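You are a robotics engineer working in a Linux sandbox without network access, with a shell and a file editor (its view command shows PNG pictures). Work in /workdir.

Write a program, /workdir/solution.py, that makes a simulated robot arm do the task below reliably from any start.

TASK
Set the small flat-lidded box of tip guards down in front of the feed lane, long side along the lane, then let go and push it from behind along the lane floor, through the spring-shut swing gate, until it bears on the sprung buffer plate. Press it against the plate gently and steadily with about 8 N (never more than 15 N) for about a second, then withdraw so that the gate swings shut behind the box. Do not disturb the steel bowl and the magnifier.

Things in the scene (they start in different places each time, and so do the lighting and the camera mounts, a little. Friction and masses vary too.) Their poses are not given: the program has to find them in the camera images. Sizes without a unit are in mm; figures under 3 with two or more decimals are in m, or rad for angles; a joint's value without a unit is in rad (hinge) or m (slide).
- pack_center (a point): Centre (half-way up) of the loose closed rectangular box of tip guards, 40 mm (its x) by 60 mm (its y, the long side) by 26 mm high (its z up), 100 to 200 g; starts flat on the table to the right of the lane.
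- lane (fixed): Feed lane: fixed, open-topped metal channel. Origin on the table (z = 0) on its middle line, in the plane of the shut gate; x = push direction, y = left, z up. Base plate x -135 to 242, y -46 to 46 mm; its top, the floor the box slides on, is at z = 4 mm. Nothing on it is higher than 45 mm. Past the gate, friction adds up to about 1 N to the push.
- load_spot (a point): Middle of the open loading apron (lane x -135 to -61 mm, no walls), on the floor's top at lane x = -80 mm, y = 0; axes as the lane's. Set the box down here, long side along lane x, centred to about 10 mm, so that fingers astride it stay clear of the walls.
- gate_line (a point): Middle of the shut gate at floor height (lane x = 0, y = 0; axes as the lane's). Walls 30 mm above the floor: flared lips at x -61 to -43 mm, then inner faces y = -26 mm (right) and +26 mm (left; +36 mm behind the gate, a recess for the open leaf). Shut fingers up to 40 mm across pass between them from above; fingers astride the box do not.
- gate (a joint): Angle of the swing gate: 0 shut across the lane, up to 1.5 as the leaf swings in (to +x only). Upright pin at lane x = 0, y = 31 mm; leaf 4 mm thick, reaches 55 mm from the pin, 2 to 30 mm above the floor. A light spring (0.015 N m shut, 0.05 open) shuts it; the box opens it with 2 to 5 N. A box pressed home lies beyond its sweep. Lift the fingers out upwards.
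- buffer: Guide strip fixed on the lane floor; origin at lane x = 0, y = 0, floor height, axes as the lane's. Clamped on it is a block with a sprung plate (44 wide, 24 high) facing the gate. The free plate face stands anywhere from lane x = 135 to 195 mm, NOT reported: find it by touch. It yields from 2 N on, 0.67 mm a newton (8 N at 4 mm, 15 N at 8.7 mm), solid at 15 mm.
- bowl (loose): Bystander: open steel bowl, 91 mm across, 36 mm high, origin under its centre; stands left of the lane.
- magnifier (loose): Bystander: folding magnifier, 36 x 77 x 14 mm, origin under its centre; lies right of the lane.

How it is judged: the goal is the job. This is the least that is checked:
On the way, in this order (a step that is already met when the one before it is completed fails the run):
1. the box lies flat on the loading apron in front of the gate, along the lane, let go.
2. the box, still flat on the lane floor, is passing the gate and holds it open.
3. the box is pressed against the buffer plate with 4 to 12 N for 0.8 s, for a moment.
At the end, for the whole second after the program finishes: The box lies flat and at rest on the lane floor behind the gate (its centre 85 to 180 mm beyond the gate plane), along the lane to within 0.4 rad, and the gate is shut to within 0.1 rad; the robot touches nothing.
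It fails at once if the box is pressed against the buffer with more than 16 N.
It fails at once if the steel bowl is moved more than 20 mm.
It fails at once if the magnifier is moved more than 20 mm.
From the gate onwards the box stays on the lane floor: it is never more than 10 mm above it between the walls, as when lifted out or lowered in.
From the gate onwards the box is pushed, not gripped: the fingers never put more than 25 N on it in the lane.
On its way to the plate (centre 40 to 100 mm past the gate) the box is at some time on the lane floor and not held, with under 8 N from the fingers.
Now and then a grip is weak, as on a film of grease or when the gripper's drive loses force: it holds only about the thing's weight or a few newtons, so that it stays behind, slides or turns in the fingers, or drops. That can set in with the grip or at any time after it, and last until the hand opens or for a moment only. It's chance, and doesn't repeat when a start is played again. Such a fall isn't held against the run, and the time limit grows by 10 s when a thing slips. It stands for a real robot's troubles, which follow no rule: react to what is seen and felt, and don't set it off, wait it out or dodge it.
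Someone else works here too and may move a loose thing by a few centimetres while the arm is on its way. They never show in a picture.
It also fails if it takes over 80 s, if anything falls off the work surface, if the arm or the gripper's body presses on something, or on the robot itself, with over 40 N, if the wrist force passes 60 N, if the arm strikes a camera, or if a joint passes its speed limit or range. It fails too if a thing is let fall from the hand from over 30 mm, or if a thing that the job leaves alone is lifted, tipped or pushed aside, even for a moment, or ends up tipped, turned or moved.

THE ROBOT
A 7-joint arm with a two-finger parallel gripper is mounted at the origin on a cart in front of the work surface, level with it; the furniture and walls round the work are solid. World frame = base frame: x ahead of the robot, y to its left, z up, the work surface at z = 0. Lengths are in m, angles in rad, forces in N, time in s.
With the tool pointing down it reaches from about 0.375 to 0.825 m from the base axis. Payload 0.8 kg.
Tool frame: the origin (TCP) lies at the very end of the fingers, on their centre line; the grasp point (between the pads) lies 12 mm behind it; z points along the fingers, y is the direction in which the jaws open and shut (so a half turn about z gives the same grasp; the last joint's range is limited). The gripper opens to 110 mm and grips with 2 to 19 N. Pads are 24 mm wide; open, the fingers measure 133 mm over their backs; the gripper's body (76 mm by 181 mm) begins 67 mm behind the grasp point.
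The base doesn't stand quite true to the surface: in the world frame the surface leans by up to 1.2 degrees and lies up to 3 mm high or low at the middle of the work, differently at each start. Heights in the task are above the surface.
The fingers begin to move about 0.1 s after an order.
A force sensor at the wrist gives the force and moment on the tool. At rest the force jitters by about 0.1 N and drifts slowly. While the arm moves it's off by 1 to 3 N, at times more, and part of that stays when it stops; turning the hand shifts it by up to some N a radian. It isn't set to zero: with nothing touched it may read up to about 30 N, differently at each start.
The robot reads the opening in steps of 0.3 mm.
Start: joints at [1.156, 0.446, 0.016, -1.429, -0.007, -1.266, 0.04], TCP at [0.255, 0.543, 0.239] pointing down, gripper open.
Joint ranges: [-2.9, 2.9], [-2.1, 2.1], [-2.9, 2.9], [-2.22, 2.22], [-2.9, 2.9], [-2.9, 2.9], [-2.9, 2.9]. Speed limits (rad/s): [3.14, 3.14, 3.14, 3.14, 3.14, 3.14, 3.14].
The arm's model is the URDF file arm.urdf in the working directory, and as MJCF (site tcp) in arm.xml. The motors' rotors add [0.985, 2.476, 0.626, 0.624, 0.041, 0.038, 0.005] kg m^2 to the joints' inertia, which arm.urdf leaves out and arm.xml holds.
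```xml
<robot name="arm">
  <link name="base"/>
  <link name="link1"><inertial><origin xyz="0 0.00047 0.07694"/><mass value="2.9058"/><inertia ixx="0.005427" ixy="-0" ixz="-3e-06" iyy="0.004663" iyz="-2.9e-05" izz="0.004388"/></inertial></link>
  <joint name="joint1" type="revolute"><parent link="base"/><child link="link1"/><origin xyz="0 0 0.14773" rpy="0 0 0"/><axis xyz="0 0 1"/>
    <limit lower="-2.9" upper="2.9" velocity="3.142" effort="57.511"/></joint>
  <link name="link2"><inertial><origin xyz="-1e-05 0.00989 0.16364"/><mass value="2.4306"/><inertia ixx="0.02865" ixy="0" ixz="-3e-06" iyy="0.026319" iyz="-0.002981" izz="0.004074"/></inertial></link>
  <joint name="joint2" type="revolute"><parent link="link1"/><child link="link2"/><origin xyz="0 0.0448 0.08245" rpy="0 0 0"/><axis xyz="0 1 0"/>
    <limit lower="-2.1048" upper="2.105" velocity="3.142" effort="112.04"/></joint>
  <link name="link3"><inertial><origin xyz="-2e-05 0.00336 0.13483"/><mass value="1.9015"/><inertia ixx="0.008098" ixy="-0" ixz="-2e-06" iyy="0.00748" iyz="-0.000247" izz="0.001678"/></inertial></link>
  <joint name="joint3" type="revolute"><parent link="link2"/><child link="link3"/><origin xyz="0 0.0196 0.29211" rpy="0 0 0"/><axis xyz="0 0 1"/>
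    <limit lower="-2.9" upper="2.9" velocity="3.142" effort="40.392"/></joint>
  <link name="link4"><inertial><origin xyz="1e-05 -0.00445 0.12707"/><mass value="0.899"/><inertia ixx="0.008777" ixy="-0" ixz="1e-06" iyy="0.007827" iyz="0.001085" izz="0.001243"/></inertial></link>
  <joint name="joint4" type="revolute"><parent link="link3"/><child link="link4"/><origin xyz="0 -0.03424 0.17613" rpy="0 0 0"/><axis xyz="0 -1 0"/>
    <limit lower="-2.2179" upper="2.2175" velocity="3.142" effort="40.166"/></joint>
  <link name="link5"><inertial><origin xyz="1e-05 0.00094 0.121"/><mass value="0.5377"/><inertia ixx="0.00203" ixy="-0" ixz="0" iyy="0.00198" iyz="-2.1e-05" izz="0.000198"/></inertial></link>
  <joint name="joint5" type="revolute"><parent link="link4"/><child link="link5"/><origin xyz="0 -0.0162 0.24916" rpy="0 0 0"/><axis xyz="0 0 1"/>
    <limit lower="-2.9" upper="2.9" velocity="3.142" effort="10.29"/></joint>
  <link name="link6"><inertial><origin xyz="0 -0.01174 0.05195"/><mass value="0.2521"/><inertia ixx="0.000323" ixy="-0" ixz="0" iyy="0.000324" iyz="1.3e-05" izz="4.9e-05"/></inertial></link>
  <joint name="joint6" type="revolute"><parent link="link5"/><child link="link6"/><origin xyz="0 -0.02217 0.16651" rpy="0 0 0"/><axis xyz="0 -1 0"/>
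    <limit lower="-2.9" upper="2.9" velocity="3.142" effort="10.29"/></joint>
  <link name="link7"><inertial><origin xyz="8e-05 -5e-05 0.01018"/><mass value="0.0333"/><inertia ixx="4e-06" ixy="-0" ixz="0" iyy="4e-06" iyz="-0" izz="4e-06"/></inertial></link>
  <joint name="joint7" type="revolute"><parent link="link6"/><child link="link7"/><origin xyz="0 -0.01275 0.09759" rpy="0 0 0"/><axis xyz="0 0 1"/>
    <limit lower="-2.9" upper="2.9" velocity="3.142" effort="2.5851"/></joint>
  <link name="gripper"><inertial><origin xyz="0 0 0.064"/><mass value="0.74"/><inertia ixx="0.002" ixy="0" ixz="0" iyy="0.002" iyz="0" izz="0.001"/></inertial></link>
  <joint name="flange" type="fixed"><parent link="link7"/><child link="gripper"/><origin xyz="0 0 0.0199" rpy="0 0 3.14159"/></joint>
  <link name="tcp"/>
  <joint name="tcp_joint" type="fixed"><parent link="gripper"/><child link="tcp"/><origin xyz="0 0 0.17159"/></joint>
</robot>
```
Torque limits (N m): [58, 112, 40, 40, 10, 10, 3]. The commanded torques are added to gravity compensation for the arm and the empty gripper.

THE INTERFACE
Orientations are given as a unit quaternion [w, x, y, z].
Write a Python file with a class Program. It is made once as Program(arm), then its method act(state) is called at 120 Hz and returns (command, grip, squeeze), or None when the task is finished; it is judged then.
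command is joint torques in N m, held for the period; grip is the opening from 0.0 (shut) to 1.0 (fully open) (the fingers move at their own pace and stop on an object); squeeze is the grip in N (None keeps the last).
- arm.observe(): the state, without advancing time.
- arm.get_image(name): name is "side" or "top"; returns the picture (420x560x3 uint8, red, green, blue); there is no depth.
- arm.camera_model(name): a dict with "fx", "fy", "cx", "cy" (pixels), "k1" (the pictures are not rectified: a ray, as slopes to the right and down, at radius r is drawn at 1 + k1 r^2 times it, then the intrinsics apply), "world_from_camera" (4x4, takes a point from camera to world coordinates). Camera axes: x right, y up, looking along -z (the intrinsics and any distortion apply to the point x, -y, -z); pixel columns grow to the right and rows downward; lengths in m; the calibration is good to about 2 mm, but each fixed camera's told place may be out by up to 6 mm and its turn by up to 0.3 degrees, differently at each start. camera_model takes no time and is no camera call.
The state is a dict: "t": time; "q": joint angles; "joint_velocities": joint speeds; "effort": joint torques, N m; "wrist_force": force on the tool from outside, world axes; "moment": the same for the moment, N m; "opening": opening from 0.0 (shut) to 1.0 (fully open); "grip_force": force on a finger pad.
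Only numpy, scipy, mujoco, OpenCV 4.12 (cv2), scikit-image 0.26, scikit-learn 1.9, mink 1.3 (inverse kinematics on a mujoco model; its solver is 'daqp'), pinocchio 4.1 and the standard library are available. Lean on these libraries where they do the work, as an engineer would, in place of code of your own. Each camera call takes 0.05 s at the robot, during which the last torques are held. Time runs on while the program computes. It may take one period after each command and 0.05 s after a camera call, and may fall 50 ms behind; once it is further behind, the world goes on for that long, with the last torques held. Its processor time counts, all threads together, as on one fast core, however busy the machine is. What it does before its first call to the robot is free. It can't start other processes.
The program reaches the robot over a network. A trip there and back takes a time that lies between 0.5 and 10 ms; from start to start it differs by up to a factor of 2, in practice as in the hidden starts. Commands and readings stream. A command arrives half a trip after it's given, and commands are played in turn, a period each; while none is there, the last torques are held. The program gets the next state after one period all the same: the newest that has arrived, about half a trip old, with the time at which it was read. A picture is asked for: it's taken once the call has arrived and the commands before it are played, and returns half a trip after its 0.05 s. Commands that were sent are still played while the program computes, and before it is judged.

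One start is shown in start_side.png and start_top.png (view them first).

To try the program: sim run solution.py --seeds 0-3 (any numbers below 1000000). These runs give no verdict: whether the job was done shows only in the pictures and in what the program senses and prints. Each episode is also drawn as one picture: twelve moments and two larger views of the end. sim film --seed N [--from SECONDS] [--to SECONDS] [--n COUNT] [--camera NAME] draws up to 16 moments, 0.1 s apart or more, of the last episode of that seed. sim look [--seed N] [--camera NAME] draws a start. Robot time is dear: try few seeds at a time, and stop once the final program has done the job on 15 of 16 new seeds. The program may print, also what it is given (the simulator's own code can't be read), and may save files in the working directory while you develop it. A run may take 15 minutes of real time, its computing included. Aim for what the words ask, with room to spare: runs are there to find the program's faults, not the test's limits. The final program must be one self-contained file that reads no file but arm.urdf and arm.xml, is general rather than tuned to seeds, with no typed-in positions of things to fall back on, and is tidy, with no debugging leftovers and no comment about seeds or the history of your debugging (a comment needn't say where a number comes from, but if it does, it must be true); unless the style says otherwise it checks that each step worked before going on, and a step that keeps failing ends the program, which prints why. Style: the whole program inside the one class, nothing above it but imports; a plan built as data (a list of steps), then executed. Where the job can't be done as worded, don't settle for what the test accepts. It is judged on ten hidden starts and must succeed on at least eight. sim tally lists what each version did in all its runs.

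View /workdir/start_side.png

View /workdir/start_top.png

```bash
cd /workdir; ls -la; cat arm.xml; sim --help; sim run --help; sim look --help; sim film --help; nproc
```

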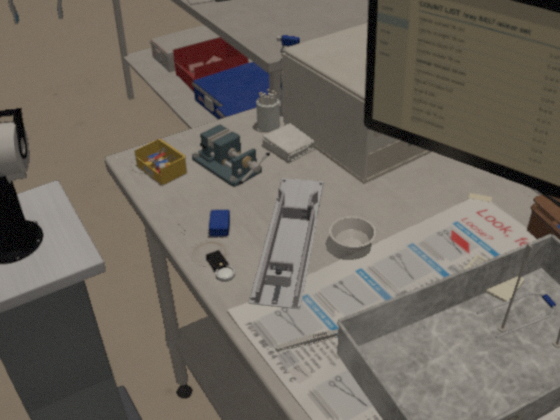

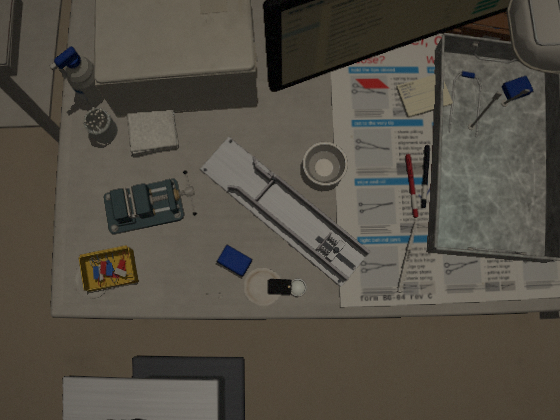

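```text
total 696
drwxr-xr-x  3 agent agent   4096 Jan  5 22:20 .
drwxr-xr-x 23 root  root    4096 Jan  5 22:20 ..
-rw-r--r--  1 agent agent   3439 Jan  1  1970 arm.urdf
-rw-r--r--  1 agent agent   2380 Jan  1  1970 arm.xml
drwxr-xr-x  2 agent agent   4096 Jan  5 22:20 pics
-rw-r--r--  1 agent agent 351755 Jan  1  1970 start_side.png
-rw-r--r--  1 agent agent 339752 Jan  1  1970 start_top.png
<mujoco model="arm">
  <compiler angle="radian" eulerseq="XYZ"/>
  <worldbody>
    <body name="link1" pos="0 0 0.14773" euler="0 0 0">
      <joint name="joint1" axis="0 0 1" range="-2.9 2.9" armature="0.985"/>
      <inertial pos="0 0.00047 0.07694" mass="2.9058" fullinertia="0.005427 0.004663 0.004388 -0 -3e-06 -2.9e-05"/>
      <body name="link2" pos="0 0.0448 0.08245" euler="0 0 0">
        <joint name="joint2" axis="0 1 0" range="-2.1048 2.105" armature="2.48"/>
        <inertial pos="-1e-05 0.00989 0.16364" mass="2.4306" fullinertia="0.02865 0.026319 0.004074 0 -3e-06 -0.002981"/>
        <body name="link3" pos="0 0.0196 0.29211" euler="0 0 0">
          <joint name="joint3" axis="0 0 1" range="-2.9 2.9" armature="0.626"/>
          <inertial pos="-2e-05 0.00336 0.13483" mass="1.9015" fullinertia="0.008098 0.00748 0.001678 -0 -2e-06 -0.000247"/>
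          <body name="link4" pos="0 -0.03424 0.17613" euler="0 0 0">
            <joint name="joint4" axis="0 -1 0" range="-2.2179 2.2175" armature="0.624"/>
            <inertial pos="1e-05 -0.00445 0.12707" mass="0.899" fullinertia="0.008777 0.007827 0.001243 -0 1e-06 0.001085"/>
            <body name="link5" pos="0 -0.0162 0.24916" euler="0 0 0">
              <joint name="joint5" axis="0 0 1" range="-2.9 2.9" armature="0.0406"/>
              <inertial pos="1e-05 0.00094 0.121" mass="0.5377" fullinertia="0.00203 0.00198 0.000198 -0 0 -2.1e-05"/>
              <body name="link6" pos="0 -0.02217 0.16651" euler="0 0 0">
                <joint name="joint6" axis="0 -1 0" range="-2.9 2.9" armature="0.0382"/>
                <inertial pos="0 -0.01174 0.05195" mass="0.2521" fullinertia="0.000323 0.000324 4.9e-05 -0 0 1.3e-05"/>
                <body name="link7" pos="0 -0.01275 0.09759" euler="0 0 0">
                  <joint name="joint7" axis="0 0 1" range="-2.9 2.9" armature="0.00488"/>
                  <inertial pos="8e-05 -5e-05 0.01018" mass="0.0333" fullinertia="4e-06 4e-06 4e-06 -0 0 -0"/>
                  <body name="gripper" pos="0 0 0.0199" euler="0 0 3.14159">
                    <inertial pos="0 0 0.064" mass="0.74" diaginertia="0.002 0.002 0.001"/>
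                    <site name="tcp" pos="0 0 0.17159"/>
                  </body>
                </body>
              </body>
            </body>
          </body>
        </body>
      </body>
    </body>
  </worldbody>
</mujoco>usage: sim [-h] {run,look,film,tally} ...

positional arguments:
  {run,look,film,tally}

options:
  -h, --help            show this help message and exit
usage: sim run [-h] [--seeds SEEDS] [--film] program

positional arguments:
  program

options:
  -h, --help     show this help message and exit
  --seeds SEEDS
  --film
usage: sim look [-h] [--seed SEED] [--camera CAMERA]

options:
  -h, --help       show this help message and exit
  --seed SEED
  --camera CAMERA
usage: sim film [-h] [--seed SEED] [--from START] [--to STOP] [--n N]
                [--camera CAMERA]

options:
  -h, --help       show this help message and exit
  --seed SEED
  --from START
  --to STOP
  --n N
  --camera CAMERA
4
```

```bash
cd /workdir; for s in 1 2 3 4 5 6; do sim look --seed $s; done; ls pics; sim tally
```

```text
picture: /workdir/pics/look_1.png
picture: /workdir/pics/look_2.png
picture: /workdir/pics/look_3.png
picture: /workdir/pics/look_4.png
picture: /workdir/pics/look_5.png
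picture: /workdir/pics/look_6.png
look_1.png
look_2.png
look_3.png
look_4.png
look_5.png
look_6.png
no runs yet
```

```bash
cd /workdir; python -c "
import cv2,numpy as np
I=[cv2.imread(f'pics/look_{i}.png') for i in range(1,7)]
print(I[0].shape)
cv2.imwrite('m.png',np.vstack(I[:3]));cv2.imwrite('m2.png',np.vstack(I[3:]))
a=cv2.imread('start_top.png')[120:320,180:400];b=cv2.imread('start_side.png')[140:340,180:400]
cv2.imwrite('z.png',cv2.resize(np.hstack([a,b]),None,fx=4,fy=4,interpolation=cv2.INTER_CUBIC))"
```

View /workdir/m.png

View /workdir/m2.png

View /workdir/z.png

```text
(420, 560, 3)
```

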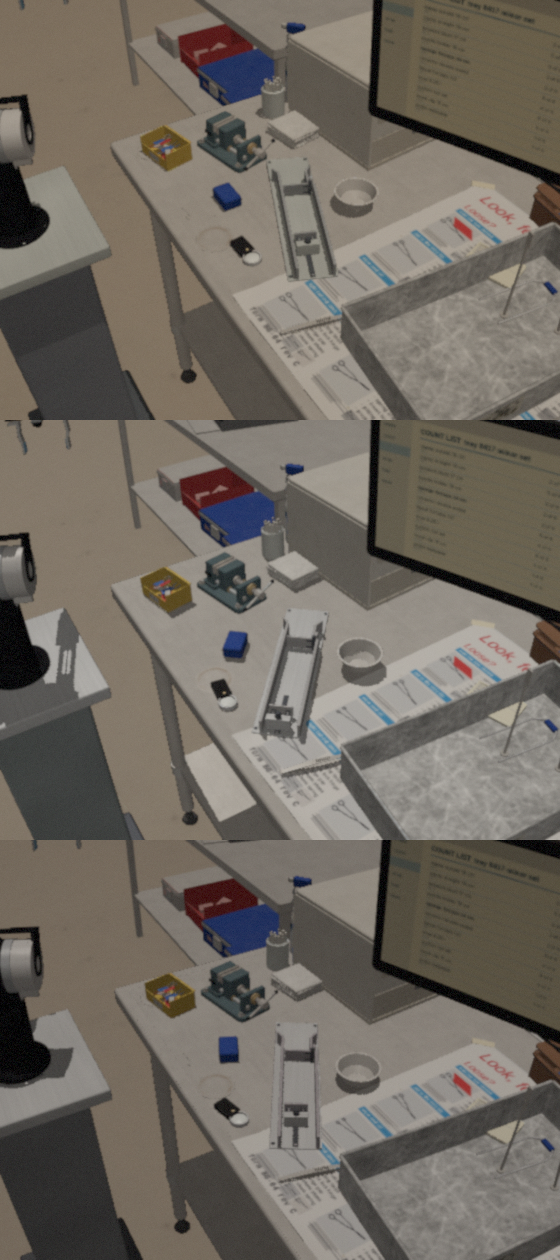

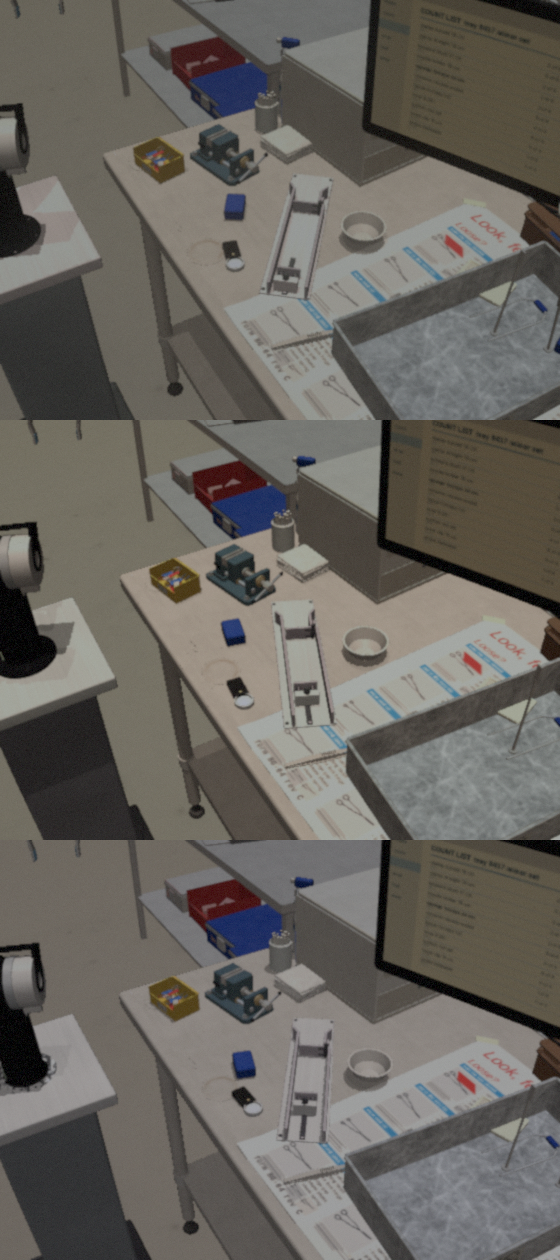

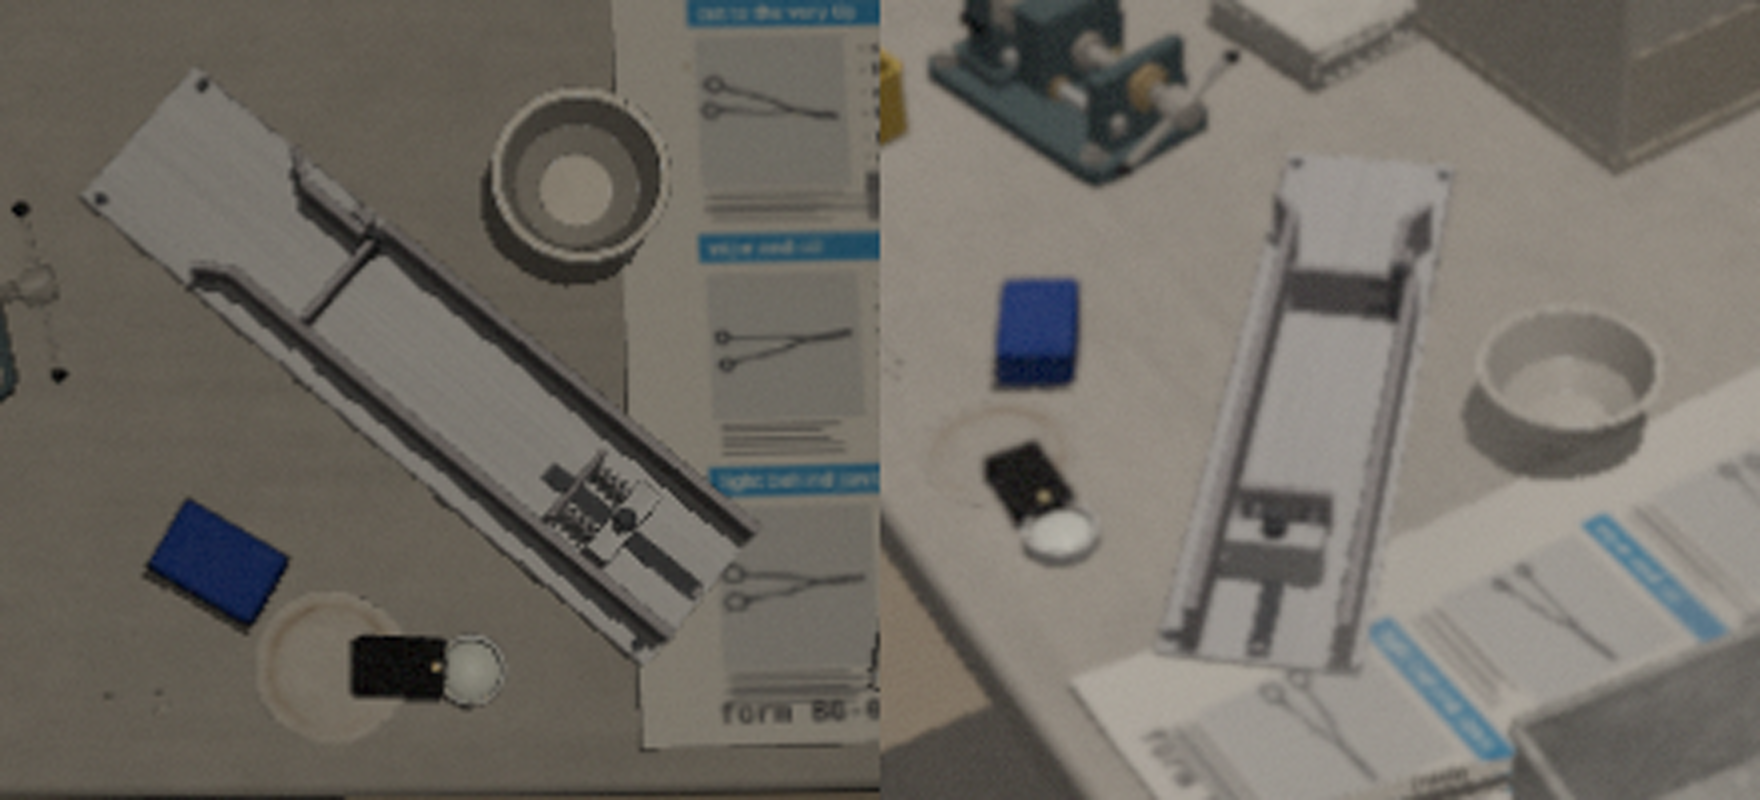

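```bash
cd /workdir; mkdir -p data; cat > cap.py <<'E'
import numpy as np, pickle, time
class Program:
    def __init__(s, arm): s.arm=arm
    def act(s, st):
        d={n:(s.arm.get_image(n), s.arm.camera_model(n)) for n in ('top','side')}
        d['st']=st
        pickle.dump(d,open(f'data/c_{time.time():.3f}.pkl','wb'))
        print(st, d['top'][1], d['side'][1])
        return None
E
sim run cap.py --seeds 0-1; sim run cap.py --seeds 2-15 >/dev/null; ls data
```

```text
seed 0: ran (1.41 s)
  peaks (forces smoothed over 0.04 s; joint_speed as a share of its limit): {'wrist_N': 0.04, 'joint_speed': 0.0}
  printed:
    {'t': 0.0, 'q': array([ 1.15618202,  0.44682604,  0.0157231 , -1.43006983, -0.00682069,
           -1.26625348,  0.04044894]), 'joint_velocities': array([-2.61742222e-03, -1.08518844e-03, -2.15839743e-03, -8.42298535e-05,
            1.22988633e-03,  4.01031799e-03,  3.96121934e-04]), 'effort': array([ -0.09740077, -17.13212205,  -0.5944811 ,   6.8825823 ,
            -0.33973553,  -0.02358584,   0.03595188]), 'wrist_force': array([  3.38101133,   6.18931632, -10.34739394]), 'moment': array([ 0.14448758, -0.19180961, -0.06866029]), 'grip_force': 0.0, 'opening': 1.0001274581209032} {'fx': 674.0964604798123, 'fy': 674.0964604798123, 'cx': 270.82703001756477, 'cy': 198.70593858241176, 'k1': -0.24810775430316254, 'world_from_camera': array([[-0.00433676,  0.97785777, -0.20922567,  0.2377075 ],
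           [-0.99994038, -0.00633734, -0.00889236, -0.25730819],
           [-0.01002139,  0.20917463,  0.97782695,  1.33125285],
           [ 0.        ,  0.        ,  0.        ,  1.        ]])} {'fx': 666.1796890244341, 'fy': 666.1796890244341, 'cx': 290.6923589658137, 'cy': 206.81809894813995, 'k1': -0.20605307368680187, 'world_from_camera': array([[ 0.84318496,  0.34408125, -0.41309468, -0.04734478],
           [-0.53699608,  0.50189852, -0.6780362 , -1.16101463],
           [-0.02596793,  0.79354015,  0.60796356,  0.84230801],
           [ 0.        ,  0.        ,  0.        ,  1.        ]])}
seed 1: ran (1.41 s)
  peaks (forces smoothed over 0.04 s; joint_speed as a share of its limit): {'wrist_N': 0.05, 'joint_speed': 0.0}
  printed:
    {'t': 0.0, 'q': array([ 1.15623301,  0.44684313,  0.01568685, -1.43010535, -0.00680223,
           -1.26618286,  0.04038719]), 'joint_velocities': array([-0.00223757, -0.00011944,  0.00280381,  0.00216543,  0.001556  ,
            0.00202679,  0.00114456]), 'effort': array([ -0.30997085, -16.7852339 ,  -0.63279736,   6.99055017,
            -0.32085469,   0.0168168 ,   0.03524405]), 'wrist_force': array([ 0.83632618, -6.12075969, -2.67415948]), 'moment': array([-0.06257028,  0.02052673, -0.07698377]), 'grip_force': 0.0, 'opening': 1.0001274581209032} {'fx': 674.0964604798123, 'fy': 674.0964604798123, 'cx': 270.82703001756477, 'cy': 198.70593858241176, 'k1': -0.24810775430316254, 'world_from_camera': array([[-0.01892268,  0.98538779, -0.16927148,  0.25898032],
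           [-0.99981002, -0.01785768,  0.00781201, -0.25172853],
           [ 0.00467507,  0.16938714,  0.9855385 ,  1.32795207],
           [ 0.        ,  0.        ,  0.        ,  1.        ]])} {'fx': 666.1796890244341, 'fy': 666.1796890244341, 'cx': 290.6923589658137, 'cy': 206.81809894813995, 'k1': -0.20605307368680187, 'world_from_camera': array([[ 0.850718  ,  0.35493295, -0.38768737, -0.01551442],
           [-0.52516266,  0.54311352, -0.65515791, -1.14563052],
           [-0.02197887,  0.76095355,  0.64843398,  0.88214097],
           [ 0.        ,  0.        ,  0.        ,  1.        ]])}
2 run
c_1799188094.080.pkl
c_1799188094.465.pkl
c_1799188097.507.pkl
c_1799188097.510.pkl
c_1799188097.573.pkl
c_1799188097.773.pkl
c_1799188100.576.pkl
c_1799188101.508.pkl
c_1799188101.673.pkl
c_1799188101.708.pkl
c_1799188103.678.pkl
c_1799188104.725.pkl
c_1799188105.109.pkl
c_1799188105.505.pkl
c_1799188106.624.pkl
c_1799188107.456.pkl
```

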